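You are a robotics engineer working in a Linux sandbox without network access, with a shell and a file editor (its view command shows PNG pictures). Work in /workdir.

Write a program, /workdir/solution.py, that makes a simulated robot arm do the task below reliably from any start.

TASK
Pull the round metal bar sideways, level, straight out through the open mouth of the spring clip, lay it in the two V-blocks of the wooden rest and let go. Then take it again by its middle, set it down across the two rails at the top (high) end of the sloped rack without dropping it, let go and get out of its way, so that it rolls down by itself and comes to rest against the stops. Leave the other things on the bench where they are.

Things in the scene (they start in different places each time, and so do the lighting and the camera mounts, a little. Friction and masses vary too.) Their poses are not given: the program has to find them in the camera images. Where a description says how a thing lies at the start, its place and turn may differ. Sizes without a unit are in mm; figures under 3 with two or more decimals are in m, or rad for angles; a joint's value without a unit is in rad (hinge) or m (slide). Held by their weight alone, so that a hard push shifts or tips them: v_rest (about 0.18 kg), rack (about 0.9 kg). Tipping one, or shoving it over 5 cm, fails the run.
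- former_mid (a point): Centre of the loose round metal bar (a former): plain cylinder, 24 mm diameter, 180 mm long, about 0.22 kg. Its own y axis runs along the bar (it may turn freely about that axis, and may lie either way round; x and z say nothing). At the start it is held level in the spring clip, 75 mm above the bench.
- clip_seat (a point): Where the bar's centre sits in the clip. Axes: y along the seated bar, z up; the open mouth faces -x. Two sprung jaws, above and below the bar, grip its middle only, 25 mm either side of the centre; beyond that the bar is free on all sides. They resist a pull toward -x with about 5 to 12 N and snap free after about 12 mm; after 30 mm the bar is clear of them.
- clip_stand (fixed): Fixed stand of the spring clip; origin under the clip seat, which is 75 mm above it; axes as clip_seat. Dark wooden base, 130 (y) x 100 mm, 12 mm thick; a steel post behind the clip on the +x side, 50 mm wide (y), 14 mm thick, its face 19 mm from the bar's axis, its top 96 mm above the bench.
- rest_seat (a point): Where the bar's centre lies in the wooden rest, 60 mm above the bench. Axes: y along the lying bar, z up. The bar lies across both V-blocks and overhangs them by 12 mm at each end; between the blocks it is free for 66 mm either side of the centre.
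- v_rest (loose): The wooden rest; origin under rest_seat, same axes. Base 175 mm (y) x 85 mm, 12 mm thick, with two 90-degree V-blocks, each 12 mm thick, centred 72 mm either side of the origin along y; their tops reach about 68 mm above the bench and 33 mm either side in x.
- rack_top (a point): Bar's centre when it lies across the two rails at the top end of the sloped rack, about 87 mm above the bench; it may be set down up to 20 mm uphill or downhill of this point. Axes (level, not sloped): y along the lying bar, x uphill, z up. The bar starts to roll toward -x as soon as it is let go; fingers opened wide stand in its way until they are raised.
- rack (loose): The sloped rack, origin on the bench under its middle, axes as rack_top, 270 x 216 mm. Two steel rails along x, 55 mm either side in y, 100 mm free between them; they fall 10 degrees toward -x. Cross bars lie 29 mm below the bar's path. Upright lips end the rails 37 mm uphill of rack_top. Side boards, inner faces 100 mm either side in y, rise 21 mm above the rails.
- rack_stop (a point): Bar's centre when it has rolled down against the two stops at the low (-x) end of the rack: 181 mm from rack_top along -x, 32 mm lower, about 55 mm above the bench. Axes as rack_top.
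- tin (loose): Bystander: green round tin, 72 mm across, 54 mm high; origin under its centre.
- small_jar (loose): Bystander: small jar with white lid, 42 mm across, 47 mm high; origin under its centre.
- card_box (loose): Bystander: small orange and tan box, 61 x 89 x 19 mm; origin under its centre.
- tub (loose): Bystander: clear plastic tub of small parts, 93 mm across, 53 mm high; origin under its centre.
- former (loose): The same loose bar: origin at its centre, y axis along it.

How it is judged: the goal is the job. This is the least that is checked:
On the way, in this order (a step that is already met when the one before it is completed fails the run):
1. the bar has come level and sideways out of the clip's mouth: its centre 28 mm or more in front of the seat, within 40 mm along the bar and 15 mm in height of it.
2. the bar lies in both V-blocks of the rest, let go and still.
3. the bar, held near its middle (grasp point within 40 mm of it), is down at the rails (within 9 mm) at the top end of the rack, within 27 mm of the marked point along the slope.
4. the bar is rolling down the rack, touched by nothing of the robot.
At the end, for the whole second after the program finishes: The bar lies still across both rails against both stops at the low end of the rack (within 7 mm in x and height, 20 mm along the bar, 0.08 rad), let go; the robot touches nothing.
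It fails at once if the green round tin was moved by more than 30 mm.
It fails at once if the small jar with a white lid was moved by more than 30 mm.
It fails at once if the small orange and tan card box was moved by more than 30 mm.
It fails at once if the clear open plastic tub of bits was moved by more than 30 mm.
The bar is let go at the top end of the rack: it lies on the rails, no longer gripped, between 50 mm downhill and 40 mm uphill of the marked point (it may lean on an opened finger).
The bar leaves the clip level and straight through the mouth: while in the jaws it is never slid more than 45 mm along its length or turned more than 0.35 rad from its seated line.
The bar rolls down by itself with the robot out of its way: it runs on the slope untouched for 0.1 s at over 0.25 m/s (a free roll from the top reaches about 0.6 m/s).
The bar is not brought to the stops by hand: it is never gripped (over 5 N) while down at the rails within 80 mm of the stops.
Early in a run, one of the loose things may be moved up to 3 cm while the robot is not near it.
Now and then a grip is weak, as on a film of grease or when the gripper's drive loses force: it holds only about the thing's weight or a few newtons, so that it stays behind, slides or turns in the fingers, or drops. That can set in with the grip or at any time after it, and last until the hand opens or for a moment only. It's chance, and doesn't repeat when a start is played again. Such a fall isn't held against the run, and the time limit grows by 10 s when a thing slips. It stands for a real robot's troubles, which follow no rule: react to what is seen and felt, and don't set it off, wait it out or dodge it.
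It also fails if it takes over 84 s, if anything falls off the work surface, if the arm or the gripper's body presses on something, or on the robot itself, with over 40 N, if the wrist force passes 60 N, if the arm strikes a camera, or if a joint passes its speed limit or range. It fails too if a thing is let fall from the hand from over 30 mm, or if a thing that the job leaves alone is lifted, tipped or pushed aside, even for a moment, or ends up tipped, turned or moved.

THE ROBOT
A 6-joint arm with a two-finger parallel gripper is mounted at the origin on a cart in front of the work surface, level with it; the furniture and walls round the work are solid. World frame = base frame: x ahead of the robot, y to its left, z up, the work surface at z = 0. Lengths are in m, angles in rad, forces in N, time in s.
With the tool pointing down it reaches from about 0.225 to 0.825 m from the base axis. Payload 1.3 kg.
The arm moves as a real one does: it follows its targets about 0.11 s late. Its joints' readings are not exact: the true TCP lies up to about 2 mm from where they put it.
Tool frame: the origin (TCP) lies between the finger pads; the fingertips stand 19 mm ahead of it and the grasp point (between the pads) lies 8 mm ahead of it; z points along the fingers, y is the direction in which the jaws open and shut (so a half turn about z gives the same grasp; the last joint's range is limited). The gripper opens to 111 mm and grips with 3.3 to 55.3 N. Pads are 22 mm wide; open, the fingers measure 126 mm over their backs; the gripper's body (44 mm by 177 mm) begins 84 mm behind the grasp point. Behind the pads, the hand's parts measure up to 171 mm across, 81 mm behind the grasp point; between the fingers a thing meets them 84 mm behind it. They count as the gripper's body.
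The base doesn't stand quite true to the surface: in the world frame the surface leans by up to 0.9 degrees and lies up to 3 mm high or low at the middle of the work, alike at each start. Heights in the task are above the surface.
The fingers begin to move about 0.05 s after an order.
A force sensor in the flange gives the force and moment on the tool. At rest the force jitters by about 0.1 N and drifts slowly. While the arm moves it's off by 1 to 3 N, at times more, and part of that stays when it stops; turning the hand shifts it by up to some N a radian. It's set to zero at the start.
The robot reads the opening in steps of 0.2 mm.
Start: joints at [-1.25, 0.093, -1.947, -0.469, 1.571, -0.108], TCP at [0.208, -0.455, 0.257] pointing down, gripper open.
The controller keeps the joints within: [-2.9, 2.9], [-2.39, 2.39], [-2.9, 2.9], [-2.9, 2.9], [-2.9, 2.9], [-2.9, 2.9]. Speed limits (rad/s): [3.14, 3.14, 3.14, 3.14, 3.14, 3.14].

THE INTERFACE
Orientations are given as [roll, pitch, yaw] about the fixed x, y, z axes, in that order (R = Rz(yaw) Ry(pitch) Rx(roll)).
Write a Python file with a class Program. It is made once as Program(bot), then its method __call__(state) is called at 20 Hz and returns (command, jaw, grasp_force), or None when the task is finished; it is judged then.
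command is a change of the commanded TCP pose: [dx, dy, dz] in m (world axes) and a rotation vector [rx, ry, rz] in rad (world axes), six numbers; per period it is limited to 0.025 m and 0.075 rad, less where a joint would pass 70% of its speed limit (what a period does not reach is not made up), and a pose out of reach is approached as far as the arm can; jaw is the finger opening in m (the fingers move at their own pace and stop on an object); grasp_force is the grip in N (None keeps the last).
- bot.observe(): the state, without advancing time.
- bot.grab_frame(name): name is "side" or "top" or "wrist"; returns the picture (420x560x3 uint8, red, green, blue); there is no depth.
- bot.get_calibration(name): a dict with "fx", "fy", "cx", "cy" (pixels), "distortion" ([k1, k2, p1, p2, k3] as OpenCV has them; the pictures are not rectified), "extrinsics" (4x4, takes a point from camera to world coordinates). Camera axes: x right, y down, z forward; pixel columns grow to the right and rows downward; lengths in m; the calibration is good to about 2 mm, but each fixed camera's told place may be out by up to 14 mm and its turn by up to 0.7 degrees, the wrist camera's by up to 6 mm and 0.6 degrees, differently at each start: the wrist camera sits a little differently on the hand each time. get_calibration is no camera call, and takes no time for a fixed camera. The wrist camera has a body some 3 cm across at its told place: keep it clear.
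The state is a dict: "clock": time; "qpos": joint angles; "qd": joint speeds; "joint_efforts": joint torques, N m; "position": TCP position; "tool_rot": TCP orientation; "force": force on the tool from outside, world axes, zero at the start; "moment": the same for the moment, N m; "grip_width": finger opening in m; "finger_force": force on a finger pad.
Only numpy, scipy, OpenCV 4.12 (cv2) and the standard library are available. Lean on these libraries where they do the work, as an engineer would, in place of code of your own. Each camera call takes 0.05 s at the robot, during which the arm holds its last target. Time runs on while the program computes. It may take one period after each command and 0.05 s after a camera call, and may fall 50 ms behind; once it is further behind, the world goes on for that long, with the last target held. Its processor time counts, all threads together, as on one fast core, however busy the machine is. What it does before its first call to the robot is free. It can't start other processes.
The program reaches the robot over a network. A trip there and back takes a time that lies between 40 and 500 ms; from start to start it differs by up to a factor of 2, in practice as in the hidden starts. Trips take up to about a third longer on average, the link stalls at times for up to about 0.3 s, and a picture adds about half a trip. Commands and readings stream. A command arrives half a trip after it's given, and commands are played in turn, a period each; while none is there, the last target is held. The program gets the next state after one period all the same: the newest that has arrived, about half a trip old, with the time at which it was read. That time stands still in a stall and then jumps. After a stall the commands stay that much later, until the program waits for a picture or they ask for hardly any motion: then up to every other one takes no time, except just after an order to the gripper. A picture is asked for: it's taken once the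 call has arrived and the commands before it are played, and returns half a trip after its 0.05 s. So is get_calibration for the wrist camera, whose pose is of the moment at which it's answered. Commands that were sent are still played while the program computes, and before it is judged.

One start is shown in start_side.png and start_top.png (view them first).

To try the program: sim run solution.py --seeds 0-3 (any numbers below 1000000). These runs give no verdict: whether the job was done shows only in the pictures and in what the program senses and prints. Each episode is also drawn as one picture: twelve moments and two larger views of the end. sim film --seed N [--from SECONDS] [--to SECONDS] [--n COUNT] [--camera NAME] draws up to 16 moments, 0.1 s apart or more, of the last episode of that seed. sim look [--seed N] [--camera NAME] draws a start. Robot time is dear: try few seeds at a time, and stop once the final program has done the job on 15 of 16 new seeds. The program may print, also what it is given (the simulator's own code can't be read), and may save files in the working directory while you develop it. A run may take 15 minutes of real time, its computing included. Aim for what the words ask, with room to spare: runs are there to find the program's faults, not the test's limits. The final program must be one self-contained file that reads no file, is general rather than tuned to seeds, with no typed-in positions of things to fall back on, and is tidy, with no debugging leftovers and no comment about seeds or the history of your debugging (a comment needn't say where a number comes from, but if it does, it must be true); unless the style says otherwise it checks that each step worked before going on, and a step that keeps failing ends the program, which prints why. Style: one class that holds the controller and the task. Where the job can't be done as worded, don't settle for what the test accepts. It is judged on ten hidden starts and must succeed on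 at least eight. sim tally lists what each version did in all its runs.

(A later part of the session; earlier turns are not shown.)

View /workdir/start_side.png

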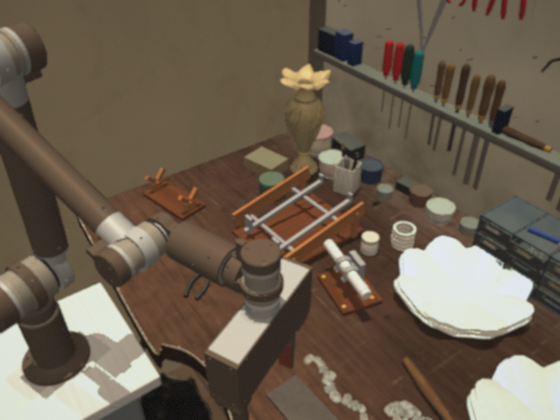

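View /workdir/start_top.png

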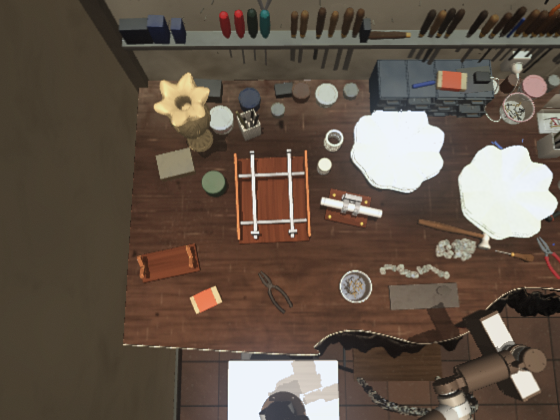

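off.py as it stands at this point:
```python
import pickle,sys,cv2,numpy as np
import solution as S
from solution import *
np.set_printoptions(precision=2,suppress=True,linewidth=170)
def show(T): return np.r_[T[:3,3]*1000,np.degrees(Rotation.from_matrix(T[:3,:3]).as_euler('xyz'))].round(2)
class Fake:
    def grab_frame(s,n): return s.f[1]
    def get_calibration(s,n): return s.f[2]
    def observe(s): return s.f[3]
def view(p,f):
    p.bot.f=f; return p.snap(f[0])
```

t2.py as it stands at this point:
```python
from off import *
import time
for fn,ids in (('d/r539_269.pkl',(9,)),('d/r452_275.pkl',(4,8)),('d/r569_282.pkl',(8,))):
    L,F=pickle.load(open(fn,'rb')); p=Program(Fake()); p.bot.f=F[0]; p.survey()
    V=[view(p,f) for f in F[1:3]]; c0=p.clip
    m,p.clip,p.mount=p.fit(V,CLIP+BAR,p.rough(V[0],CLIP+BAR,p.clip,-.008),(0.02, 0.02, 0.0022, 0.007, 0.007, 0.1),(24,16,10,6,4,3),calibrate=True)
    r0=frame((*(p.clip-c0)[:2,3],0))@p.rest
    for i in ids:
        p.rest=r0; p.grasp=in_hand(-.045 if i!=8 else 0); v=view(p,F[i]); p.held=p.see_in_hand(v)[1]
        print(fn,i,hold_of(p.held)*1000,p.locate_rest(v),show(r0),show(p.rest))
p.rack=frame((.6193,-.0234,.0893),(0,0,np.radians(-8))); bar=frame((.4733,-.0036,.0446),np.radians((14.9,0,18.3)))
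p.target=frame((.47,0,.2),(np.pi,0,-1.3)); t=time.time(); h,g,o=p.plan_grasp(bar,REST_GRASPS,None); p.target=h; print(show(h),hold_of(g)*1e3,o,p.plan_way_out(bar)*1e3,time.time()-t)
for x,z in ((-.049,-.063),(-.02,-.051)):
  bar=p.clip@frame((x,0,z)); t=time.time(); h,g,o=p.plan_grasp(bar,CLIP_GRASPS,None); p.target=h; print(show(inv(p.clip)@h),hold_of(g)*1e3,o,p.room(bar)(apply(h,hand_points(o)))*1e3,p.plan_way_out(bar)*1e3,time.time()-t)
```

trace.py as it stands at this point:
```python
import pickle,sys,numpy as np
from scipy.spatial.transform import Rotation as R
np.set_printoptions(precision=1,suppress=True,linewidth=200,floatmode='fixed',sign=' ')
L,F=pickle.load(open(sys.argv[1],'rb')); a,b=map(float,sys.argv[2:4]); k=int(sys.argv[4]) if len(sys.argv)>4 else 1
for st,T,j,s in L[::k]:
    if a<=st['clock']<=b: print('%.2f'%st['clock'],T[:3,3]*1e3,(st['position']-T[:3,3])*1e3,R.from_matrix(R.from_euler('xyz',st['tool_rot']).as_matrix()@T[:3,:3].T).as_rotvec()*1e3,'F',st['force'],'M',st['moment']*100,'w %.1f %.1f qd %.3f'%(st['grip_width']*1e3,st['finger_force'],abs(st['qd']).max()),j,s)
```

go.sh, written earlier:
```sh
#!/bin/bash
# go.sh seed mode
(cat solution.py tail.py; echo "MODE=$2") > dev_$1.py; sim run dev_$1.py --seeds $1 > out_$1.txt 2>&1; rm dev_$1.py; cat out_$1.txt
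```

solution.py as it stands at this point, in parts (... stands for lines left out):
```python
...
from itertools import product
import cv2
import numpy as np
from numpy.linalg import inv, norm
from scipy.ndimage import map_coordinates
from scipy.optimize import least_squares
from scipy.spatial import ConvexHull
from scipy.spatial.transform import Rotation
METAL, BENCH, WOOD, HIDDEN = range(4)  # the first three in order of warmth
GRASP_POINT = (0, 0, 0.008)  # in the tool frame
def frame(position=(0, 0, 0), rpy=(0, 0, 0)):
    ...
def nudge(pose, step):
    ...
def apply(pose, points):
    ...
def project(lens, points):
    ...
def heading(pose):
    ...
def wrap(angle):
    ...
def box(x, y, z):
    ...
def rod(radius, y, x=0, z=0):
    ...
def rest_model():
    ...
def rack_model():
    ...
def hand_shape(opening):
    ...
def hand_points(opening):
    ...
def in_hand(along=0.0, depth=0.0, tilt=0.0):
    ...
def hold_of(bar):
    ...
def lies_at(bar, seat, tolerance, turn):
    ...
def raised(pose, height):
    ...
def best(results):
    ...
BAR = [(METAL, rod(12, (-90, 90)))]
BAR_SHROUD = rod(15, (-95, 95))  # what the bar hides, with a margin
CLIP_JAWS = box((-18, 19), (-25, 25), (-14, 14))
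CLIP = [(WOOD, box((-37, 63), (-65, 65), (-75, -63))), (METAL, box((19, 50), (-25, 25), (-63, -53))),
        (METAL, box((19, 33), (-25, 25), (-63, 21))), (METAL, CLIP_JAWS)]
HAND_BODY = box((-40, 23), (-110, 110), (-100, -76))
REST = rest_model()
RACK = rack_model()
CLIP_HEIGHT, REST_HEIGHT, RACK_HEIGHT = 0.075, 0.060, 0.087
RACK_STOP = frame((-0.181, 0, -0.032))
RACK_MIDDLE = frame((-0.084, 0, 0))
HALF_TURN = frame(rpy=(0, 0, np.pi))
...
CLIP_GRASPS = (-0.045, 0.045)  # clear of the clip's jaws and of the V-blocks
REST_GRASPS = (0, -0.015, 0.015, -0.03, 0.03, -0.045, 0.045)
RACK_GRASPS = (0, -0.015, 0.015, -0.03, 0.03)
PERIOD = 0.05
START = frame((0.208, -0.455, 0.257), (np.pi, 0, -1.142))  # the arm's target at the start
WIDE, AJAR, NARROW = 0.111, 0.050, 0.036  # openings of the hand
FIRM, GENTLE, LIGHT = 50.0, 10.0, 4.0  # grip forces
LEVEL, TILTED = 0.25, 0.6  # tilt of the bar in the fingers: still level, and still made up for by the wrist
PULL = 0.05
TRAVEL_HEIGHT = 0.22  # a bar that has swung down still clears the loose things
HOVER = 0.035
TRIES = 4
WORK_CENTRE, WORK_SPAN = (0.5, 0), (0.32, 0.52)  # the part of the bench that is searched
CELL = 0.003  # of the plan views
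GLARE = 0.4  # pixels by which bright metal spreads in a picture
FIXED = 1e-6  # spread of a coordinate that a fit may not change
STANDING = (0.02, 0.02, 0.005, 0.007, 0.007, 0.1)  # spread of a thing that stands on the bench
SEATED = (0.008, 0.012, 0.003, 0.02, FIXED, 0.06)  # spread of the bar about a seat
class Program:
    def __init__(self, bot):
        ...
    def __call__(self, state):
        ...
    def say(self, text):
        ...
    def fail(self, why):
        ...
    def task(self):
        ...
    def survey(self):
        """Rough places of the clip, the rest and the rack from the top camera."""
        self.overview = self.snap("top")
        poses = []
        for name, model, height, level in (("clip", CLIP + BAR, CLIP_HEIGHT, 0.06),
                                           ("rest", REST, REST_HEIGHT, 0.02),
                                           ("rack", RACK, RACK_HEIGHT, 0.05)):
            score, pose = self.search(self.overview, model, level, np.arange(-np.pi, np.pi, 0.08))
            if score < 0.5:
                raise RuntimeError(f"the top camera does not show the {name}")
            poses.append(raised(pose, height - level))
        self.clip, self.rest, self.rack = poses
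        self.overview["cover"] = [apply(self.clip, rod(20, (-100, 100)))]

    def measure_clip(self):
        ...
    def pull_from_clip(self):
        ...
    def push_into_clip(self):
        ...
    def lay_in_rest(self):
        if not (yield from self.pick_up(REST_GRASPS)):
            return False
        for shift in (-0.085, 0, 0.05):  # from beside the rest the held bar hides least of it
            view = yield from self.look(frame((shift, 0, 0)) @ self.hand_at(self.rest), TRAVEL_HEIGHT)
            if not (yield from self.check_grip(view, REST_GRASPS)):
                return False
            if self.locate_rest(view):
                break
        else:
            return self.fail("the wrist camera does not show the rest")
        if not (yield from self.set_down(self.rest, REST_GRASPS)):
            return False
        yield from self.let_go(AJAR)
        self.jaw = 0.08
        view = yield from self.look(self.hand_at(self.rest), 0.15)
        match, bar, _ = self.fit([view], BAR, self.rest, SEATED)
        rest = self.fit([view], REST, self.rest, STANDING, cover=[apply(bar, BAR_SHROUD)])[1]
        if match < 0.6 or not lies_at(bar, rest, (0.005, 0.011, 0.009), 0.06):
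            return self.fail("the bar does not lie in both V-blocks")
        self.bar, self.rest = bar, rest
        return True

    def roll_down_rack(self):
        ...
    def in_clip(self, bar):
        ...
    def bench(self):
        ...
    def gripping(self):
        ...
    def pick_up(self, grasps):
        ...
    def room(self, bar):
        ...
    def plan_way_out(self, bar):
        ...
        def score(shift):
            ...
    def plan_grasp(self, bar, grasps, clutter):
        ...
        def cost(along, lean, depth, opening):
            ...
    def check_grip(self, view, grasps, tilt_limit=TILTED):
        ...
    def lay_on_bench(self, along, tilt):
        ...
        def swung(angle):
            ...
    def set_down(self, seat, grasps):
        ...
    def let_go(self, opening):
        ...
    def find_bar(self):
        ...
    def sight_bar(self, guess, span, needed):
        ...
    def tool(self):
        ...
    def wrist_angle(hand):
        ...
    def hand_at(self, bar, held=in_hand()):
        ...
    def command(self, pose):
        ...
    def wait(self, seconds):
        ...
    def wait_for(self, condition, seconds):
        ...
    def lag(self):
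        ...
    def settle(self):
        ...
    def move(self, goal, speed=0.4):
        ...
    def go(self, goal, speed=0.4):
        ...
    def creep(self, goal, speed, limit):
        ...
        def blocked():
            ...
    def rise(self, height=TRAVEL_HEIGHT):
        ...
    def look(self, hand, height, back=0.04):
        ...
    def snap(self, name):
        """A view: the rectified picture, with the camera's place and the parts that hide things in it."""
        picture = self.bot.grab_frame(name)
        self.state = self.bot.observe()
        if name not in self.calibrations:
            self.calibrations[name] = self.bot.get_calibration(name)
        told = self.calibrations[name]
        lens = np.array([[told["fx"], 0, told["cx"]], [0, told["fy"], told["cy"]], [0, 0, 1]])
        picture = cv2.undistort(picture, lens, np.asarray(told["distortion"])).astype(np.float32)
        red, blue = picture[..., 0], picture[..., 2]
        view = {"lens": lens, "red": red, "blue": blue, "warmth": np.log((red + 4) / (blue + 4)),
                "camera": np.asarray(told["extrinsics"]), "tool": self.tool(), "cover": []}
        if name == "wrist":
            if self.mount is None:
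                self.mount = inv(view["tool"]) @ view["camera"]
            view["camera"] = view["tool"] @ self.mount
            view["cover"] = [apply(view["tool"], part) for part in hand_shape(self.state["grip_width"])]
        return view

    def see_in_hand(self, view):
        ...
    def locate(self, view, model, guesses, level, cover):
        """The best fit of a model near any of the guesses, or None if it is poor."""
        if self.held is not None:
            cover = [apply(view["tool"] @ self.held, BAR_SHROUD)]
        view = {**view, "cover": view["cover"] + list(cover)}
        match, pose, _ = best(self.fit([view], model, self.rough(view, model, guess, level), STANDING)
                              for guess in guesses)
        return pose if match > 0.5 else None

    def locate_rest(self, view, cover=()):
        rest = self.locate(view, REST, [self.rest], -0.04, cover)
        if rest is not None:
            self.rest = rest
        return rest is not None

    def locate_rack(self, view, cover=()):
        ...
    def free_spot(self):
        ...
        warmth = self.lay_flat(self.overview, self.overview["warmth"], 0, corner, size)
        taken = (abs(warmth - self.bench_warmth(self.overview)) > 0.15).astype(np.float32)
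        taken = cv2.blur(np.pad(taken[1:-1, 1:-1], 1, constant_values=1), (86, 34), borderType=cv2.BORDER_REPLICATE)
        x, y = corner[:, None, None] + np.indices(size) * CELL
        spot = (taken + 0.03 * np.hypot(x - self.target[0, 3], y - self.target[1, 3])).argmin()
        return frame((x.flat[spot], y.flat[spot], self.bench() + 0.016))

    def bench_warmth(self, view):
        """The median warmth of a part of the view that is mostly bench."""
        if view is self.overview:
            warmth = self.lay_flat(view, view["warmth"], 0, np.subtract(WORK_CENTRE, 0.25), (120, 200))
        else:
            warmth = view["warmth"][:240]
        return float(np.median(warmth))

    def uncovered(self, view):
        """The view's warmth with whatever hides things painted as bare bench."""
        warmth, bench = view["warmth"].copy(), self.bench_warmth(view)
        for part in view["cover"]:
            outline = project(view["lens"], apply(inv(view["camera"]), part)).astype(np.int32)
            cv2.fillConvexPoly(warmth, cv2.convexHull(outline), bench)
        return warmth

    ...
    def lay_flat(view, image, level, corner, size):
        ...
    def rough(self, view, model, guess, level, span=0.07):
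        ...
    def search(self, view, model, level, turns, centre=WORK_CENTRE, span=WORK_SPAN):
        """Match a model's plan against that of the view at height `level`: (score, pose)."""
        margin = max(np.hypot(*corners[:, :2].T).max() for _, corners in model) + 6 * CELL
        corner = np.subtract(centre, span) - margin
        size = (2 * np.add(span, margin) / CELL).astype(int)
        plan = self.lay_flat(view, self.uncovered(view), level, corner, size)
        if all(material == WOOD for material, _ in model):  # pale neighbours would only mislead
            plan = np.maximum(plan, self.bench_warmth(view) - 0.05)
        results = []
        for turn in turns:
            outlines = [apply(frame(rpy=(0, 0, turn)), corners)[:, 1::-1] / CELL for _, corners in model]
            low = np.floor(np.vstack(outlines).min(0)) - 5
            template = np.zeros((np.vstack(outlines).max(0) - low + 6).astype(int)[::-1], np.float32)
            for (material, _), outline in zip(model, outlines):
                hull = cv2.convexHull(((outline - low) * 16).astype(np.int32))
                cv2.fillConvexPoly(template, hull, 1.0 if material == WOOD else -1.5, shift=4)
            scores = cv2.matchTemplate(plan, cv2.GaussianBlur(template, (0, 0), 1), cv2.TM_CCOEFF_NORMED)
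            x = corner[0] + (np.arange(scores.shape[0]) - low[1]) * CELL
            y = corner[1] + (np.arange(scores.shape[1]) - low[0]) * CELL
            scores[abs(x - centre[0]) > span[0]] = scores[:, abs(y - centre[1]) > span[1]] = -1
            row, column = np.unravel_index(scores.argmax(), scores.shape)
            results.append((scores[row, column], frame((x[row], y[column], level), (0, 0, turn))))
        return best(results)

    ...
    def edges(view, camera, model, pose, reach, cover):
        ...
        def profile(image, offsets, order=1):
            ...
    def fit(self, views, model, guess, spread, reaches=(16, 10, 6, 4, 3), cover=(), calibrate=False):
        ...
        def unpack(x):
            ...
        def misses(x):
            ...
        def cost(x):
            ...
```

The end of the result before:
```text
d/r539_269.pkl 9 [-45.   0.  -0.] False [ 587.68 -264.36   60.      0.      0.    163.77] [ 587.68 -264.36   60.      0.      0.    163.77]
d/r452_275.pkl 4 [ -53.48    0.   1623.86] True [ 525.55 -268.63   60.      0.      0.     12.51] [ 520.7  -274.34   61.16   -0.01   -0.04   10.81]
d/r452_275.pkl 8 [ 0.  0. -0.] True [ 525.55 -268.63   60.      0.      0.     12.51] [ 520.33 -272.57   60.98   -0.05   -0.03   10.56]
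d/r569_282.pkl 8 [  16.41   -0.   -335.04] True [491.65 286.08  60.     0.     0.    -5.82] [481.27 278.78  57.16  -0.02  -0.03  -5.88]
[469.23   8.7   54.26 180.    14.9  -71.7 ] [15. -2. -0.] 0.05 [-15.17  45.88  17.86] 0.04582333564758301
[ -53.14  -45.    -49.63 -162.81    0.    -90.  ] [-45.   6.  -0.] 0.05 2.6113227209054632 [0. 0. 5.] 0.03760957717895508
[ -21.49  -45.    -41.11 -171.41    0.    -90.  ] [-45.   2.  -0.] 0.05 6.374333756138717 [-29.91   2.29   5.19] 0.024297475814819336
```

```bash
cd /workdir; cat > t3.py <<'E'
from off import *
L,F=pickle.load(open('d/r539_269.pkl','rb')); p=Program(Fake()); p.bot.f=F[0]; p.survey()
V=[view(p,f) for f in F[1:3]]; c0=p.clip
m,p.clip,p.mount=p.fit(V,CLIP+BAR,p.rough(V[0],CLIP+BAR,p.clip,-.008),(0.02, 0.02, 0.0022, 0.007, 0.007, 0.1),(24,16,10,6,4,3),calibrate=True)
r0=frame((*(p.clip-c0)[:2,3],0))@p.rest
v=view(p,F[9]); v['cover'].append(apply(v['tool']@in_hand(-.045),BAR_SHROUD))
print(p.bench_warmth(v)); r=p.rough(v,REST,r0,-.04); print(show(r)); m,T,_=p.fit([v],REST,r,STANDING); print(m,show(T))
cv2.imwrite('m.png',cv2.resize(np.clip(p.uncovered(v)*200,0,255).astype(np.uint8),None,fx=2,fy=2))
E
python3 t3.py
```

View /workdir/m.png

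```text
0.6302333474159241
[ 615.4  -281.64   60.      0.      0.    165.49]
0.38686131386861317 [ 621.12 -284.59   63.43   -0.03    0.01  170.32]
```

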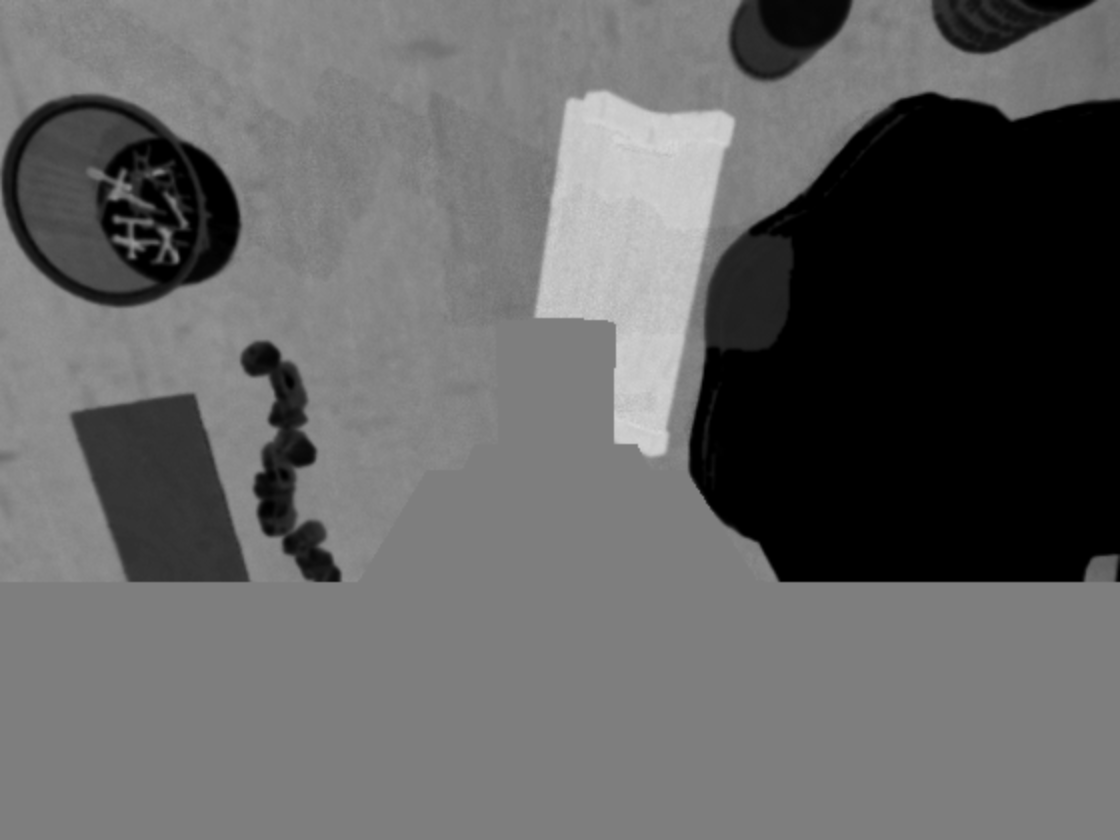

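```bash
cd /workdir; python3 - <<'E'
s=open('solution.py').read()
def rep(a,b,n=1):
    global s
    assert s.count(a)==n,(a,s.count(a)); s=s.replace(a,b)
def cut(a,b,new):
    global s
    i=s.index(a); j=s.index(b,i); s=s[:i]+new+s[j:]
rep("""        if all(material == WOOD for material, _ in model):  # pale neighbours would only mislead
            plan = np.maximum(plan, self.bench_warmth(view) - 0.05)
""","")
rep("""        match, pose, _ = best(self.fit([view], model, self.rough(view, model, guess, level), STANDING)
                              for guess in guesses)
""","""        starts = [self.rough(view, model, guess, level) for guess in guesses]
        match, pose, _ = best(self.fit([view], model, start, STANDING, reaches)
                              for start in starts for reaches in ((16, 10, 6, 4, 3), (6, 4, 3)))
""")
rep("self.locate(view, REST,","self.locate(self.wood_only(view), REST,")
rep("self.fit([view], REST, self.rest, STANDING, cover=[apply(bar, BAR_SHROUD)])[1]","self.fit([self.wood_only(view)], REST, self.rest, STANDING, (8, 4, 3), [apply(bar, BAR_SHROUD)])[1]")
rep("""            score, pose = self.search(self.overview, model,""","""            view = self.wood_only(self.overview) if model is REST else self.overview
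            score, pose = self.search(view, model,""")
cut("    def bench_warmth","    def uncovered",'''    def bench_warmth(self, view):
        """The median warmth of a part of the view that is mostly bench."""
        if view["name"] == "top":
            return float(np.median(self.lay_flat(view, view["warmth"], 0, (0.25, -0.25), (120, 200))))
        return float(np.median(view["warmth"][:240]))

    def wood_only(self, view):
        """The view with metal and pale things painted as bare bench."""
        return {**view, "warmth": np.maximum(view["warmth"], self.bench_warmth(view) - 0.05)}

''')
rep('view = {"lens": lens,','view = {"name": name, "lens": lens,')
open('solution.py','w').write(s)
E
python3 t2.py | head -4;  ./go.sh 8 "(1,0.005,'weak',6)"; ./go.sh 9 "(2,0.3,'drop',0.4)";  ./go.sh 10 "(1,0.3,'drop',0.4)"
```

```text
d/r539_269.pkl 9 [-45.   0.  -0.] True [ 587.68 -264.36   60.      0.      0.    163.77] [ 614.67 -281.03   60.74    0.04    0.03  164.05]
d/r452_275.pkl 4 [ -53.48    0.   1623.86] True [ 525.55 -268.63   60.      0.      0.     12.51] [ 520.7  -274.34   61.16   -0.01   -0.04   10.81]
d/r452_275.pkl 8 [ 0.  0. -0.] True [ 525.55 -268.63   60.      0.      0.     12.51] [ 520.34 -272.57   61.01   -0.05   -0.03   10.56]
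d/r569_282.pkl 8 [  16.41   -0.   -335.04] True [491.65 286.08  60.     0.     0.    -5.82] [481.27 278.78  57.16  -0.02  -0.03  -5.88]
seed 8: stopped at 84.00 s: out of time (84.0 s, 1.92 s of it while the program computed)
  peaks (forces smoothed over 0.04 s; joint_speed as a share of its limit): {'wrist_N': 29.12, 'joint_speed': 0.43}
  printed:
    d/r542_243.pkl
    [  7.5 s] done: measure the clip
       7.5 fit measure_clip 5 [89 42] [ 540.8 -283.5   74.8   -0.2    0.4    9.5] [-0.3 -3.9 -0.2 -0.2  0.4 -0.2]
       7.5 fit measure_clip 1 [100] [ 540.2 -279.8   77.    -0.6    0.4    9.5] [-0.   3.7  2.2 -0.4 -0.  -0. ]
       plan [ 532.8 -235.4   82.5 -179.6    0.6   99.5] [-45.   0.   6.] 0.05
       10.4 creep False [0.  0.7 0.5]
       INJECT (1, 0.005, 'weak', 6) 12.1083 [ 527.8 -233.6   81.9]
       12.3 finger force 3.1 width 23.8
    [ 13.3 s] the bar has turned or slid in the fingers
       13.3 fit see_in_hand 1 [ 28  53  52  57  47  56  25  28  39  34 100  93  20  13] [ 490.3 -285.    58.2   25.2    0.4    9.4] [-0.3 -0.9 -3.9  5.7  0.  -0.2]
       18.4 finger force 50.0 width 23.0
       19.9 finger force 10.0 width 23.6
       25.2 creep False [0.8 0.2 1.7]
       29.8 fit sight_bar 1 [99 99 99 99 99 99 99 99 99] [517.4 267.6  12.7   0.2   0.1  -0.5] [  3.2 -26.6 -56.6 -19.9  -0.1  -0.5]
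       29.8 fit locate 7 [92 92] [634.  254.9  52.1  -0.1   0.1  -4.7] [ 6.2 -1.3 -7.9 -0.1  0.1  1.1]
       plan [ 517.9  312.5   22.8 -179.9   -0.2   89.5] [-45.   0.  10.] 0.05
       34.5 creep False [0.1 0.3 0.8]
    [ 38.2 s] the fingers did not get a firm hold of the bar
       41.7 fit sight_bar 1 [98 97 98 97 97 98 69 69 97] [517.7 267.3  13.2   0.3   0.   -0.7] [  0.   -1.   -1.5 -19.8  -0.   -0.2]
       41.7 fit locate 7 [92 92] [635.  254.7  50.2  -0.1   0.1  -4.8] [ 6.3 -0.4 -1.9 -0.1  0.1 -0.1]
       plan [ 518.2  312.3   23.5 -180.    -0.3   89.3] [-45.   0.  10.] 0.05
       46.4 creep False [-0.1  0.2  0.5]
       way out [0. 0. 5.]
       53.9 fit see_in_hand 1 [99] [ 491.3 -291.3  110.     0.     0.4    9.6] [-0.2  0.3 -1.   0.2 -0.   0.1]
       57.2 creep False [ 0.7 -1.   3.3]
    [ 60.7 s] done: pull the bar from the clip
       60.7 fit see_in_hand 1 [96] [ 490.8 -291.7   74.7    0.     0.4    9.5] [-0.2  0.3 -0.9  0.2 -0.   0.1]
       64.5 fit see_in_hand 1 [96] [543.1 168.1 215.8   0.2   0.   -5. ] [-0.3  0.2 -0.7  0.2 -0.   0. ]
       64.5 fit locate 7 [95 95] [631.3 254.2  56.7  -0.   -0.1  -4.8] [ 1.5  1.9  6.5 -0.  -0.1 -0. ]
       66.5 fit see_in_hand 1 [99] [631.1 254.8  91.7   0.2  -0.1  -4.8] [-0.3  0.2 -0.9  0.1 -0.   0. ]
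       68.4 creep True [ 1.1  0.8 18.2]
    [ 71.2 s] done: lay the bar in the rest
       71.2 fit lay_in_rest 1 [100] [632.8 254.4  60.   -0.1  -0.1  -4.7] [ 1.5  0.3  3.3 -0.1  0.   0.1]
       71.2 fit lay_in_rest 7 [95] [633.2 255.9  58.3  -0.   -0.1  -4.7] [ 1.7  1.9  1.6 -0.  -0.   0.1]
       plan [632.8 254.4  66.  179.9   0.1  85.3] [0. 0. 6.] 0.05
       73.9 creep False [-0.1  0.3  0.6]
       78.0 fit see_in_hand 1 [94] [567.6 -16.6 216.2   0.3  -0.1  -5.9] [-0.3  0.5  1.3  0.4  0.  -0.1]
       78.0 fit locate 11 [76 76 25 25] [654.3   8.5  89.6  -0.2  -0.2  -5.8] [-4.   0.2  2.6 -0.2 -0.2  0.1]
       79.8 fit see_in_hand 1 [94] [653.9   9.8 126.2  -0.   -0.2  -5.9] [-0.2  0.8  0.9  0.   0.  -0.1]
       82.4 creep True [ 1.3  0.4 11.4]
seed 8 drawn, picture: /workdir/pics/film_14_8.png
1 run
seed 9: ran (57.08 s, 1.89 s of it while the program computed)
  peaks (forces smoothed over 0.04 s; joint_speed as a share of its limit): {'wrist_N': 6.51, 'joint_speed': 0.43}
  printed:
    d/r557_275.pkl
    [  8.8 s] done: measure the clip
       8.8 fit measure_clip 5 [85 40] [536.2 287.   74.   -0.2   0.3   9.1] [-1.3 -0.3 -1.  -0.2  0.3  1.1]
       8.8 fit measure_clip 1 [96] [535.5 292.5  76.4  -0.9   0.3   9. ] [ 0.2  5.5  2.4 -0.7 -0.  -0. ]
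       plan [528.4 337.   81.7 179.7  -0.9 -80.9] [45.  0.  6.] 0.05
       11.7 creep False [-0.4  0.7  0.6]
    [ 14.3 s] done: pull the bar from the clip
       14.3 fit see_in_hand 1 [98] [ 487.1  284.    77.6    1.9   -0.3 -170.9] [-0.5 -0.   0.4  1.  -0.   0.1]
       18.7 fit see_in_hand 1 [97] [ 464.3 -284.8  214.9    1.1   -0.  -166.1] [-0.5 -0.   0.5  1.1 -0.   0.1]
       18.7 fit locate 7 [84 84] [ 544.6 -257.8   56.8   -0.     0.  -165.7] [ 2.   4.7 -3.2 -0.   0.   0.5]
       20.4 fit see_in_hand 1 [100] [ 545.2 -257.2   93.2    1.1    0.  -165.6] [-0.5 -0.   0.7  1.1 -0.   0.1]
       21.9 creep True [ 0.6 -1.2 21.3]
    [ 24.1 s] done: lay the bar in the rest
       24.1 fit lay_in_rest 1 [100] [ 544.9 -259.    63.7   -0.2    0.  -166.1] [-0.   1.2  6.9 -0.2 -0.  -0.4]
       24.1 fit lay_in_rest 7 [92] [ 544.9 -257.7   61.6   -0.     0.1 -166. ] [-0.4 -0.   4.8 -0.   0.  -0.3]
       plan [ 544.9 -259.    69.7 -180.     0.2  -76.1] [0. 0. 6.] 0.05
       26.6 creep False [-0.1  0.3  0.6]
       INJECT (2, 0.3, 'drop', 0.4) 29.775 [553.3 -92.1 211.2]
       29.9 finger force 5.2 width 23.8
    [ 31.9 s] the bar has slipped out of the hand
       40.0 fit sight_bar 1 [30 31 30 70 30 34 70 46 34] [456.3   6.5  58.6  -0.3  -0.  171.2] [ 8.8  3.1 13.6 -0.3 -0.  -0.7]
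       40.0 fit locate 11 [74 74 23 18] [639.6 -11.1  91.6   0.1   0.3  -8.7] [-2.2  1.2  4.6  0.1  0.3  0. ]
       plan [ 456.3    6.5   64.6 -180.    -0.3   81.2] [0. 0. 6.] 0.05
       43.8 creep False [-0.1  0.4  0.5]
       way out [0. 0. 5.]
       46.0 finger force 50.0 width 23.2
       48.0 fit see_in_hand 1 [97] [551.3 -29.1 211.7  -0.3  -0.   -8.7] [-0.3 -1.  -2.9 -0.2 -0.  -0.1]
       48.0 fit locate 11 [76 76 30 31] [631.9 -10.2  92.6   0.    0.1  -8.9] [-2.5 -0.3  1.   0.   0.1 -0.2]
       49.6 fit see_in_hand 1 [95] [631.3 -11.  126.5  -0.    0.   -9. ] [-0.5 -1.1 -1.8 -0.1 -0.  -0.1]
       51.8 creep True [ 0.9  0.3 14.9]
       54.7 fit roll_down_rack 1 [80] [450.5  17.   58.2   0.1   0.1  -8.9] [-2.4 -1.  -2.7  0.1 -0.   0. ]
    [ 55.7 s] done: roll the bar down the rack
       55.7 fit roll_down_rack 1 [80] [450.6  17.1  58.3   0.1   0.1  -8.8] [-2.3 -0.9 -2.5  0.1 -0.   0. ]
seed 9 drawn, picture: /workdir/pics/film_15_9.png
1 run
seed 10: ran (60.55 s, 1.78 s of it while the program computed)
  peaks (forces smoothed over 0.04 s; joint_speed as a share of its limit): {'wrist_N': 19.22, 'joint_speed': 0.43}
  printed:
    d/r548_240.pkl
    [  7.7 s] done: measure the clip
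       7.7 fit measure_clip 5 [89 39] [ 549.9 -310.7   73.9   -0.2    0.5  -12.1] [-4.5 -5.2 -1.1 -0.2  0.5  0. ]
       7.7 fit measure_clip 1 [100] [ 550.7 -307.1   76.2   -0.6    0.5  -12.1] [-0.   3.7  2.3 -0.4  0.   0. ]
       plan [ 560.1 -263.    81.7 -179.5    0.6   77.9] [-45.   0.   6.] 0.05
       10.6 creep False [-0.1  0.2  0.6]
    [ 13.4 s] done: pull the bar from the clip
       13.4 fit see_in_hand 1 [96] [ 501.7 -296.8   77.7   -0.3    0.5  -12. ] [ 0.  -0.6  0.5  0.3 -0.   0. ]
       INJECT (1, 0.3, 'drop', 0.4) 15.425 [489.8 -86.8 202.6]
       15.6 finger force 0.0 width 25.0
    [ 17.1 s] the bar has slipped out of the hand
       26.7 fit sight_bar 1 [100 100 100 100 100 100 100  99 100] [404.4 -17.   11.    0.5  -0.  170.2] [ 0.8  1.5 -4.   0.5 -0.   0. ]
       26.7 fit locate 11 [31 31 79 79] [681.8   2.5  89.3  -0.1  -0.1   1.5] [ 5.5  0.7  2.3 -0.1 -0.1 -0.3]
       plan [ 404.4  -16.9   21.  -180.     0.5   80.2] [ 0.  0. 10.] 0.05
       31.0 creep True [-0.   0.3  2.9]
       way out [0. 0. 5.]
       37.0 fit see_in_hand 1 [96] [452.2 195.  212.6   0.4   0.   12.3] [ 0.  -0.8  0.7  0.5  0.  -0.2]
       37.0 fit locate 7 [99 99] [528.9 238.5  55.6  -0.   -0.   11.8] [ 3.2  2.4 -4.4 -0.  -0.   1. ]
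       38.7 fit see_in_hand 1 [97] [529.2 238.2  92.4   0.5  -0.   11.6] [ 0.  -0.8  1.1  0.5  0.  -0.2]
       40.8 creep True [ 1.   0.5 15.6]
    [ 43.9 s] done: lay the bar in the rest
       43.9 fit lay_in_rest 1 [100] [530.  238.5  58.2  -0.   -0.   11.7] [ 1.1 -0.2  2.6 -0.  -0.  -0.2]
       43.9 fit lay_in_rest 7 [91] [529.9 239.7  56.4  -0.   -0.   11.7] [ 1.2  0.9  0.8 -0.  -0.  -0.2]
       plan [530.  238.5  64.2 180.    0.  101.7] [0. 0. 6.] 0.05
       46.7 creep False [ 0.2 -0.3  0.5]
       50.9 fit see_in_hand 1 [96] [598.5 -30.3 215.3   0.4   0.    1.4] [ 0.1 -0.7  0.8  0.4 -0.   0. ]
       50.9 fit locate 11 [77 77 28 28] [679.9   0.5  88.7  -0.2  -0.1   1.4] [-2.7  3.1 -0.5 -0.2 -0.1  1.7]
       52.5 fit see_in_hand 1 [97] [680.1  -0.2 124.1  -0.2  -0.1   1.2] [ 0.1 -0.5 -0.5 -0.  -0.  -0.1]
       55.1 creep True [ 1.2  0.6 11.7]
       58.1 fit roll_down_rack 1 [83] [496.5  -4.8  55.2  -0.   -0.1   1.3] [-2.5 -0.7 -1.3  0.2  0.  -0.1]
    [ 59.2 s] done: roll the bar down the rack
       59.2 fit roll_down_rack 1 [83] [496.6  -4.9  55.2  -0.   -0.1   1.3] [-2.4 -0.8 -1.3  0.2  0.  -0.1]
seed 10 drawn, picture: /workdir/pics/film_16_10.png
1 run
```

```bash
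cd /workdir; python3 trace.py d/r542_243.pkl 33.5 38 3;echo; python3 trace.py d/r542_243.pkl 45.5 49 3; echo; python3 trace.py d/r542_243.pkl 54.5 60 3
```

```text
33.50 [ 517.9  312.5   29.8] [-0.0  0.2  5.6] [-0.6 -0.3  0.0] F [ 7.6  7.2  0.0] M [ 0.3  0.3  3.0] w 50.1 0.0 qd 0.048 0.05 10.0
33.65 [ 517.9  312.5   26.8] [-0.1  0.2  5.5] [-0.4 -0.2  0.0] F [ 7.9  7.2  0.3] M [ 0.1  1.4  4.9] w 50.1 0.0 qd 0.047 0.05 10.0
33.80 [ 517.9  312.5   23.8] [-0.0  0.1  5.5] [-0.6 -0.2  0.1] F [ 7.8  7.2  0.4] M [ 0.8  1.2  3.8] w 50.1 0.0 qd 0.049 0.05 10.0
33.95 [ 517.9  312.6   20.8] [-0.0  0.1  5.6] [-0.8 -0.4  0.0] F [ 8.1  7.0  0.4] M [ 0.6 -0.5  4.4] w 50.1 0.0 qd 0.047 0.05 10.0
34.10 [ 517.9  312.6   17.8] [ 0.0  0.1  5.6] [-0.8 -0.4  0.0] F [ 7.6  7.0  0.3] M [ 1.0 -1.7  3.7] w 50.1 0.0 qd 0.046 0.05 10.0
34.25 [ 517.9  312.6   16.8] [-0.0  0.1  3.6] [-0.5 -0.3  0.1] F [ 7.8  7.3  0.5] M [ 1.0 -0.1  2.9] w 50.1 0.0 qd 0.049 0.05 10.0
34.40 [ 517.9  312.6   16.8] [-0.1  0.1  0.8] [-0.6  0.2  0.1] F [ 6.8  7.1  1.8] M [-2.5  6.5  3.2] w 50.1 1.2 qd 0.069 0.05 10.0
34.55 [ 517.9  312.6   16.8] [ 0.1  0.3  0.8] [-0.0 -0.8  0.7] F [ 7.7  7.5  1.3] M [ 0.8 -0.6  2.4] w 50.1 0.4 qd 0.013 0.05 10.0
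34.70 [ 517.9  312.6   16.8] [ 0.1  0.3  0.8] [ 0.0 -0.8  0.8] F [ 7.5  7.6  0.9] M [ 1.2 -0.2  2.6] w 50.1 0.3 qd 0.004 0.05 10.0
34.85 [ 517.9  312.6   16.8] [ 0.1  0.3  0.8] [ 0.2 -0.8  0.5] F [ 7.8  7.6  1.0] M [ 0.3  0.0  4.6] w 50.1 0.3 qd 0.003 0.0 10.0
35.00 [ 517.9  312.6   16.8] [ 0.1  0.3  0.7] [ 0.2 -0.7  0.2] F [ 7.9  7.5  1.1] M [ 2.1 -1.6  4.0] w 50.1 0.3 qd 0.003 0.0 10.0
35.15 [ 517.9  312.6   16.8] [ 0.2  0.1  0.7] [-0.7 -1.1  0.1] F [ 7.9  7.5  0.4] M [ 1.1 -5.4  4.1] w 34.1 0.1 qd 0.030 0.0 10.0
35.30 [ 517.9  312.6   16.8] [ 0.1  0.2  0.7] [-0.3 -0.9  0.5] F [ 8.2  7.5  0.5] M [ 0.6 -6.3  2.9] w 23.6 10.0 qd 0.003 0.0 10.0
35.45 [ 517.9  312.6   16.8] [ 0.2  0.2  0.7] [ 0.1 -1.1  3.4] F [ 7.4  7.5  2.3] M [-5.8  1.5  3.0] w 23.6 10.7 qd 0.006 0.0 50.0
35.60 [ 517.9  312.6   16.8] [ 0.2  0.3  0.7] [ 0.0 -1.1  3.4] F [ 7.7  7.2  2.2] M [-5.0  0.9  4.2] w 23.6 15.5 qd 0.004 0.0 50.0
35.75 [ 517.9  312.6   16.8] [ 0.2  0.2  0.7] [ 0.0 -1.0  3.4] F [ 7.7  7.1  2.2] M [-5.8 -0.2  4.5] w 23.6 15.5 qd 0.003 0.0 50.0
35.90 [ 517.9  312.6   16.8] [ 0.2  0.3  0.7] [ 0.1 -1.0  3.4] F [ 7.7  7.1  2.2] M [-7.6  0.7  5.0] w 23.6 15.5 qd 0.002 0.0 50.0
36.05 [ 517.9  312.6   16.8] [ 0.2  0.3  0.7] [ 0.2 -1.0  2.9] F [ 7.8  7.1  2.1] M [-5.6 -1.6  5.3] w 23.6 15.5 qd 0.002 0.0 50.0
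36.20 [ 517.9  312.6   16.8] [ 0.2  0.3  0.7] [ 0.2 -1.0  2.9] F [ 7.8  7.3  2.2] M [-5.4 -2.7  4.3] w 23.6 15.5 qd 0.001 0.0 50.0
36.35 [ 517.9  312.6   16.8] [ 0.2  0.3  0.7] [ 0.2 -1.0  2.9] F [ 7.9  7.4  2.1] M [-5.6 -2.2  4.3] w 23.6 15.5 qd 0.002 0.0 50.0
36.50 [ 517.9  312.6   16.8] [ 0.2  0.3  0.7] [ 0.2 -1.0  2.9] F [ 7.7  7.2  1.9] M [-6.2 -2.5  5.7] w 23.6 15.5 qd 0.002 0.0 50.0
36.65 [ 517.9  312.6   16.8] [ 0.2  0.3  0.7] [ 0.2 -1.0  2.9] F [ 7.6  7.1  2.2] M [-6.5 -3.8  4.3] w 23.6 15.5 qd 0.002 0.0 50.0
36.80 [ 517.9  312.6   16.8] [ 0.2  0.3  0.7] [ 0.2 -1.0  2.9] F [ 7.8  7.3  2.2] M [-5.4 -1.4  5.6] w 23.6 15.5 qd 0.002 0.0 50.0
36.95 [ 517.9  312.6   16.8] [ 0.2  0.3  0.7] [ 0.2 -1.0  3.0] F [ 7.9  7.1  2.1] M [-4.7 -1.6  3.4] w 23.6 15.5 qd 0.003 0.0 50.0
37.10 [ 517.9  312.6   16.8] [ 0.2  0.3  0.7] [ 0.2 -1.0  2.9] F [ 7.7  7.0  2.3] M [-5.7 -4.3  5.2] w 23.6 15.5 qd 0.002 0.036 50.0
37.25 [ 517.9  312.6   16.8] [-0.4  0.6  0.7] [ 1.9  0.6 -8.1] F [ 5.4  6.2  3.1] M [-12.2  27.7   2.8] w 26.3 0.9 qd 0.584 0.036 50.0
37.40 [ 517.9  312.6   16.8] [-1.8  2.5  0.6] [-1.0 -0.6 -8.8] F [ 6.9  5.9  1.6] M [-28.5  13.1  -2.3] w 35.6 0.7 qd 0.163 0.036 50.0
37.55 [ 517.9  312.6   16.8] [-2.0  2.8  0.6] [ 0.3  0.1 -8.8] F [ 4.6  5.5  5.9] M [-33.1  50.7   0.5] w 36.0 2.9 qd 0.015 0.036 50.0
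37.70 [ 517.9  312.6   21.6] [-2.0  2.8 -4.1] [ 0.1 -0.0 -8.8] F [ 4.5  5.4  5.6] M [-36.2  54.5  -0.5] w 36.0 2.8 qd 0.007 0.036 50.0
37.85 [ 517.9  312.6   42.6] [ -2.0   2.8 -25.1] [ 0.4  0.1 -8.9] F [ 4.4  5.3  5.8] M [-32.7  54.2  -2.2] w 36.0 2.9 qd 0.004 0.036 50.0
38.00 [ 517.9  312.6   66.5] [ -5.4   0.2 -47.1] [-7.0 17.0 -1.0] F [ 7.9  7.6 -1.8] M [-1.9  4.8  4.7] w 36.0 0.0 qd 0.305 0.036 50.0

45.52 [ 518.2  312.3   27.5] [-0.1  0.2  5.6] [-0.1 -0.1  0.1] F [ 8.0  7.2  0.3] M [ 1.5 -0.9  3.1] w 50.1 0.0 qd 0.048 0.05 50.0
45.67 [ 518.2  312.3   24.5] [-0.1  0.2  5.6] [-0.1 -0.0  0.0] F [ 7.8  7.6  0.0] M [ 1.2 -0.3  4.0] w 50.1 0.0 qd 0.047 0.05 50.0
45.83 [ 518.2  312.3   21.5] [-0.0  0.2  5.6] [-0.1 -0.1  0.1] F [ 7.6  7.4  0.7] M [ 1.3 -0.8  4.3] w 50.1 0.0 qd 0.046 0.05 50.0
45.98 [ 518.2  312.3   18.5] [-0.0  0.2  5.6] [-0.1 -0.1 -0.2] F [ 8.1  6.9  0.8] M [ 2.2 -0.3  2.8] w 50.1 0.0 qd 0.047 0.05 50.0
46.12 [ 518.2  312.3   17.5] [-0.0  0.2  3.6] [-0.1 -0.1 -0.2] F [ 8.0  7.4  0.4] M [ 0.3 -0.8  2.8] w 50.1 0.0 qd 0.046 0.05 50.0
46.27 [ 518.2  312.3   17.5] [-0.2  0.1  0.7] [-0.1  0.7 -0.2] F [ 8.0  7.4  0.0] M [ 1.1 -0.8  4.1] w 50.1 0.0 qd 0.022 0.05 50.0
46.42 [ 518.2  312.3   17.5] [-0.1  0.2  0.5] [ 0.2  0.1 -0.2] F [ 8.2  7.3  0.4] M [ 0.9 -0.5  3.3] w 50.1 0.0 qd 0.004 0.05 50.0
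46.58 [ 518.2  312.3   17.5] [-0.1  0.2  0.5] [ 0.1  0.0 -0.2] F [ 7.9  7.5  0.4] M [ 1.3  0.1  4.8] w 50.1 0.0 qd 0.003 0.05 50.0
46.73 [ 518.2  312.3   17.5] [-0.1  0.2  0.5] [ 0.1  0.0 -0.2] F [ 8.0  7.7  0.1] M [ 2.1 -0.0  2.5] w 50.1 0.0 qd 0.003 0.0 10.0
46.88 [ 518.2  312.3   17.5] [-0.1  0.2  0.5] [ 0.1  0.1 -0.2] F [ 8.0  7.5  0.2] M [ 0.6 -0.3  2.9] w 47.5 0.0 qd 0.001 0.0 10.0
47.02 [ 518.2  312.3   17.5] [-0.1  0.2  0.5] [ 0.1  0.1 -0.2] F [ 8.1  7.6  0.3] M [ 2.1 -0.7  3.3] w 26.3 0.0 qd 0.003 0.0 10.0
47.17 [ 518.2  312.3   17.5] [-0.2  0.2  0.5] [-0.5 -0.2  0.8] F [ 8.4  7.1  0.3] M [-4.3 -1.9  4.8] w 23.6 10.0 qd 0.003 0.0 10.0
47.33 [ 518.2  312.3   17.5] [-0.1  0.2  0.5] [-0.5 -0.3  0.8] F [ 8.2  7.1  0.2] M [-4.5 -3.0  3.6] w 23.6 10.0 qd 0.002 0.0 50.0
47.48 [ 518.2  312.3   17.5] [-0.2  0.3  0.5] [-0.4 -0.2  1.2] F [ 8.2  7.0  0.2] M [-2.9 -0.9  3.5] w 23.2 50.0 qd 0.005 0.0 50.0
47.67 [ 518.2  312.3   21.7] [-0.2  0.3 -3.8] [-0.4 -0.2  1.2] F [ 8.0  7.1  0.2] M [-4.3 -3.2  4.4] w 23.2 50.0 qd 0.002 0.0 50.0
47.83 [ 518.2  312.3   24.4] [-0.2  0.3 -6.4] [-0.5 -0.1  1.3] F [ 8.2  7.2  0.2] M [-4.1 -3.5  4.0] w 23.2 50.0 qd 0.001 0.0 50.0
47.98 [ 518.2  312.3   34.1] [ -1.4  -0.0 -16.2] [-2.3  5.8  5.4] F [ 8.4  7.8  0.3] M [ 5.7 -5.8  1.6] w 23.2 50.0 qd 0.077 0.0 50.0
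48.12 [ 518.2  312.3   51.4] [ -3.8   2.0 -29.2] [  8.6  15.5   2.5] F [ 7.3  8.3 -2.1] M [ 26.5   4.3   2.7] w 23.2 50.0 qd 0.150 0.0 50.0
48.27 [ 518.2  312.3   74.7] [ -3.9   0.6 -38.9] [  1.2  10.6   2.7] F [ 8.0  6.8 -1.9] M [ 7.7 -3.7  1.7] w 23.2 50.0 qd 0.257 0.0 50.0
48.42 [ 518.2  312.3  102.0] [ -3.1  -0.3 -45.9] [ 0.2  8.0  1.2] F [ 8.4  7.5 -1.5] M [ 6.0 -5.3  3.1] w 23.2 50.0 qd 0.365 0.0 50.0
48.57 [ 518.2  312.3  130.9] [ -3.1  -0.1 -51.7] [ 0.6  7.9  1.3] F [ 8.0  7.2 -1.7] M [ 7.6 -2.9  3.3] w 23.2 50.0 qd 0.451 0.0 50.0
48.73 [ 518.2  312.3  159.0] [ -2.3   0.4 -51.4] [ 2.5  4.3  1.5] F [ 8.5  7.4 -1.3] M [ 14.2 -10.4   4.3] w 23.2 50.0 qd 0.413 0.0 50.0
48.88 [ 518.2  312.3  183.9] [ -3.5  -0.1 -51.8] [ 0.5  9.0  1.7] F [ 7.3  7.9 -2.1] M [10.7 -0.4  2.8] w 23.2 50.0 qd 0.488 0.0 50.0

54.50 [ 484.1 -247.3   79.5] [-0.1  0.4 13.7] [ 0.2  0.5  0.3] F [ 7.3  8.2 -1.9] M [ 9.1 -1.4  5.8] w 23.2 50.0 qd 0.215 0.0 50.0
54.65 [ 484.1 -247.3   79.0] [-0.3  0.5  4.4] [ 0.7  1.3  0.3] F [ 7.6  8.0 -2.0] M [10.0 -0.0  5.8] w 23.2 50.0 qd 0.141 0.0 50.0
54.80 [ 484.1 -247.3   79.0] [-0.2  0.5  0.6] [ 0.4  0.8  0.3] F [ 7.5  8.1 -1.8] M [ 10.6   0.8   5.4] w 23.2 50.0 qd 0.031 0.0 50.0
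54.95 [ 486.5 -246.9   79.0] [-2.4 -0.1  0.7] [-0.4 -0.3  0.4] F [ 7.1  8.0 -1.6] M [ 8.8  0.0  5.1] w 23.2 50.0 qd 0.002 0.0 50.0
55.10 [ 490.2 -246.3   79.0] [-6.1 -0.8  0.7] [-0.5 -0.4  0.3] F [ 7.3  7.8 -1.1] M [ 9.8  1.2  3.2] w 23.2 50.0 qd 0.016 0.0 50.0
55.25 [ 493.9 -245.7   79.0] [-9.9 -1.2 -1.6] [ 1.9  4.0 -3.7] F [ 7.1  8.3 -1.8] M [ 9.2  5.2  4.8] w 23.2 50.0 qd 0.062 0.0 50.0
55.40 [ 497.6 -245.1   78.9] [-8.5 -1.8 -0.5] [ 0.7  1.5 -3.3] F [ 6.9  7.9 -1.6] M [ 9.2 -1.7  5.2] w 23.2 50.0 qd 0.086 0.0 50.0
55.55 [ 501.3 -244.5   78.9] [-7.4 -1.4  0.1] [ 0.3  0.6 -1.7] F [ 7.3  7.8 -2.1] M [10.0 -1.0  4.8] w 23.2 50.0 qd 0.074 0.0 50.0
55.70 [ 505.0 -243.8   78.9] [-6.8 -0.9  0.3] [ 0.1  0.3 -0.5] F [ 6.8  7.8 -1.6] M [ 10.2   0.3   2.8] w 23.2 50.0 qd 0.069 0.0 50.0
55.85 [ 508.7 -243.2   78.9] [-6.5 -0.7  0.4] [-0.1  0.3 -0.0] F [ 7.0  8.5 -1.2] M [ 9.5  0.4  6.0] w 23.2 50.0 qd 0.067 0.0 50.0
56.00 [ 512.4 -242.6   78.8] [-6.4 -0.7  0.4] [-0.1  0.2  0.2] F [ 7.2  8.3 -1.7] M [11.2 -0.2  5.0] w 23.2 50.0 qd 0.065 0.0 50.0
56.15 [ 516.1 -242.0   78.8] [-6.4 -0.8  0.5] [-0.2  0.2  0.0] F [ 7.2  8.1 -1.1] M [ 14.5   4.4   5.8] w 23.2 50.0 qd 0.066 0.0 50.0
56.30 [ 519.8 -241.4   78.8] [-8.7 -3.5  0.1] [-11.1   8.5 -12.7] F [ 4.5  7.6 -0.5] M [  2.2  47.1   1.4] w 23.2 50.0 qd 0.074 0.0 50.0
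56.45 [ 523.5 -240.7   78.8] [-7.5 -3.1  1.0] [-7.3  2.8 -8.2] F [ 5.0  6.9  2.0] M [-3.7 46.5  0.0] w 23.2 50.0 qd 0.088 0.0 50.0
56.60 [ 527.2 -240.1   78.7] [-6.8 -2.3  1.1] [-4.3  1.0 -3.9] F [ 4.5  7.4  0.6] M [-3.0 47.8 -4.7] w 23.2 50.0 qd 0.065 0.0 50.0
56.75 [ 530.9 -239.5   78.7] [-7.0 -2.3  1.4] [-5.6  1.6 -4.9] F [ 1.5  8.3  4.8] M [  5.4 115.0 -21.2] w 23.2 50.0 qd 0.058 0.0 50.0
56.90 [ 533.4 -239.1   78.7] [-3.5 -3.1  3.8] [-7.2 -7.3 -1.0] F [ 5.8  5.8  4.3] M [-24.6  20.4   1.8] w 23.2 50.0 qd 0.209 0.0 50.0
57.05 [ 533.4 -239.1   78.7] [ 0.5 -0.5  3.5] [-4.3 -6.3 -2.7] F [ 2.1  9.8  8.2] M [17.0 92.9 -9.3] w 23.2 50.0 qd 0.063 0.0 50.0
57.20 [ 533.4 -239.1   78.7] [ 0.7 -1.0  3.3] [-6.3 -3.8 -4.6] F [ 1.2  9.4  9.3] M [  7.5 115.5 -15.5] w 23.2 50.0 qd 0.013 0.0 50.0
57.35 [ 533.4 -239.1   78.7] [ 0.8 -0.9  3.3] [-6.3 -3.8 -4.6] F [ 1.0  9.6  9.2] M [  8.6 114.7 -16.7] w 23.2 50.0 qd 0.007 0.0 50.0
57.50 [ 533.4 -239.1   78.7] [ 0.8 -0.9  3.3] [-6.4 -3.7 -4.6] F [ 1.2  9.3  8.9] M [  7.3 114.5 -17.2] w 23.2 50.0 qd 0.006 0.0 50.0
57.65 [ 533.4 -239.1   78.7] [ 0.7 -1.0  3.3] [-6.3 -3.7 -4.7] F [ 1.1  9.6  9.1] M [  7.6 115.9 -15.2] w 23.2 50.0 qd 0.002 0.0 50.0
57.80 [ 533.4 -239.1   78.7] [ 0.8 -0.9  3.3] [-6.4 -3.7 -4.6] F [ 1.0  9.5  9.2] M [  7.3 114.5 -15.9] w 23.2 50.0 qd 0.002 0.0 50.0
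57.95 [ 533.4 -239.1   78.7] [ 0.7 -1.0  3.3] [-6.3 -3.8 -4.6] F [ 1.0  9.4  9.0] M [  8.3 113.7 -16.3] w 23.2 50.0 qd 0.001 0.0 50.0
58.10 [ 533.4 -239.1   78.7] [ 0.8 -0.9  3.3] [-6.3 -3.8 -4.6] F [ 1.1  9.7  9.2] M [  6.7 114.7 -15.6] w 23.2 50.0 qd 0.002 0.0 50.0
58.25 [ 533.4 -239.1   78.7] [ 0.8 -1.0  3.3] [-6.3 -3.7 -4.7] F [ 1.0  9.4  9.2] M [  7.6 113.5 -15.2] w 23.2 50.0 qd 0.001 0.0 50.0
58.40 [ 533.4 -239.1   78.7] [ 0.8 -0.9  3.3] [-6.3 -3.8 -4.6] F [ 1.1  9.5  9.0] M [  6.3 113.1 -18.8] w 23.2 50.0 qd 0.002 0.0 50.0
58.55 [ 533.4 -239.1   78.7] [ 0.8 -1.0  3.3] [-6.3 -3.7 -4.6] F [ 1.2  9.4  9.0] M [  7.7 115.1 -15.1] w 23.2 50.0 qd 0.001 0.0 50.0
58.70 [ 533.4 -239.1   78.7] [ 0.8 -1.0  3.3] [-6.4 -3.8 -4.6] F [ 1.3  9.3  9.1] M [  8.5 114.8 -16.8] w 23.2 50.0 qd 0.002 0.0 50.0
58.85 [ 533.4 -239.1   78.7] [ 0.7 -1.0  3.3] [-6.3 -3.7 -4.6] F [ 1.1  9.5  8.8] M [  6.8 114.3 -17.2] w 23.2 50.0 qd 0.002 0.0 50.0
59.00 [ 532.5 -239.3   78.7] [ 1.7 -0.8  3.3] [-6.3 -3.8 -4.6] F [ 1.1  9.6  8.8] M [  8.2 113.8 -15.8] w 23.2 50.0 qd 0.003 0.0 50.0
59.15 [ 527.8 -240.0   78.7] [ 6.3 -0.0  3.3] [-6.3 -3.7 -4.6] F [ 1.1  9.5  9.1] M [  5.9 114.9 -16.5] w 23.2 50.0 qd 0.001 0.0 50.0
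59.30 [ 520.1 -241.3   78.8] [ 14.1   1.3   3.2] [-6.3 -3.7 -4.4] F [ 1.2  9.4  8.9] M [  8.7 115.7 -18.4] w 23.2 50.0 qd 0.024 0.0 50.0
59.45 [ 510.4 -242.9   78.9] [ 22.8   2.8   3.3] [ -5.8 -11.8   6.1] F [ 9.1  6.9  6.7] M [-32.3 -30.1   7.0] w 23.2 50.0 qd 0.268 0.0 50.0
59.60 [ 500.5 -244.6   78.9] [ 28.8   7.8   3.6] [  7.0 -23.2  27.9] F [ 10.8   6.9   5.9] M [-33.0 -88.4  20.7] w 23.2 50.0 qd 0.161 0.0 50.0
59.75 [ 491.9 -246.0   79.0] [ 27.5  12.1   1.7] [ 10.6 -16.4  32.5] F [ 8.1  8.3  3.8] M [ -7.1 -20.7   8.8] w 23.2 50.0 qd 0.257 0.0 50.0
59.90 [ 486.1 -247.0   79.0] [13.5  8.5 -5.8] [ 18.1   5.8  16.3] F [ 7.5  7.7 -3.1] M [ 7.5  4.9  7.9] w 23.2 50.0 qd 0.532 0.0 50.0
```

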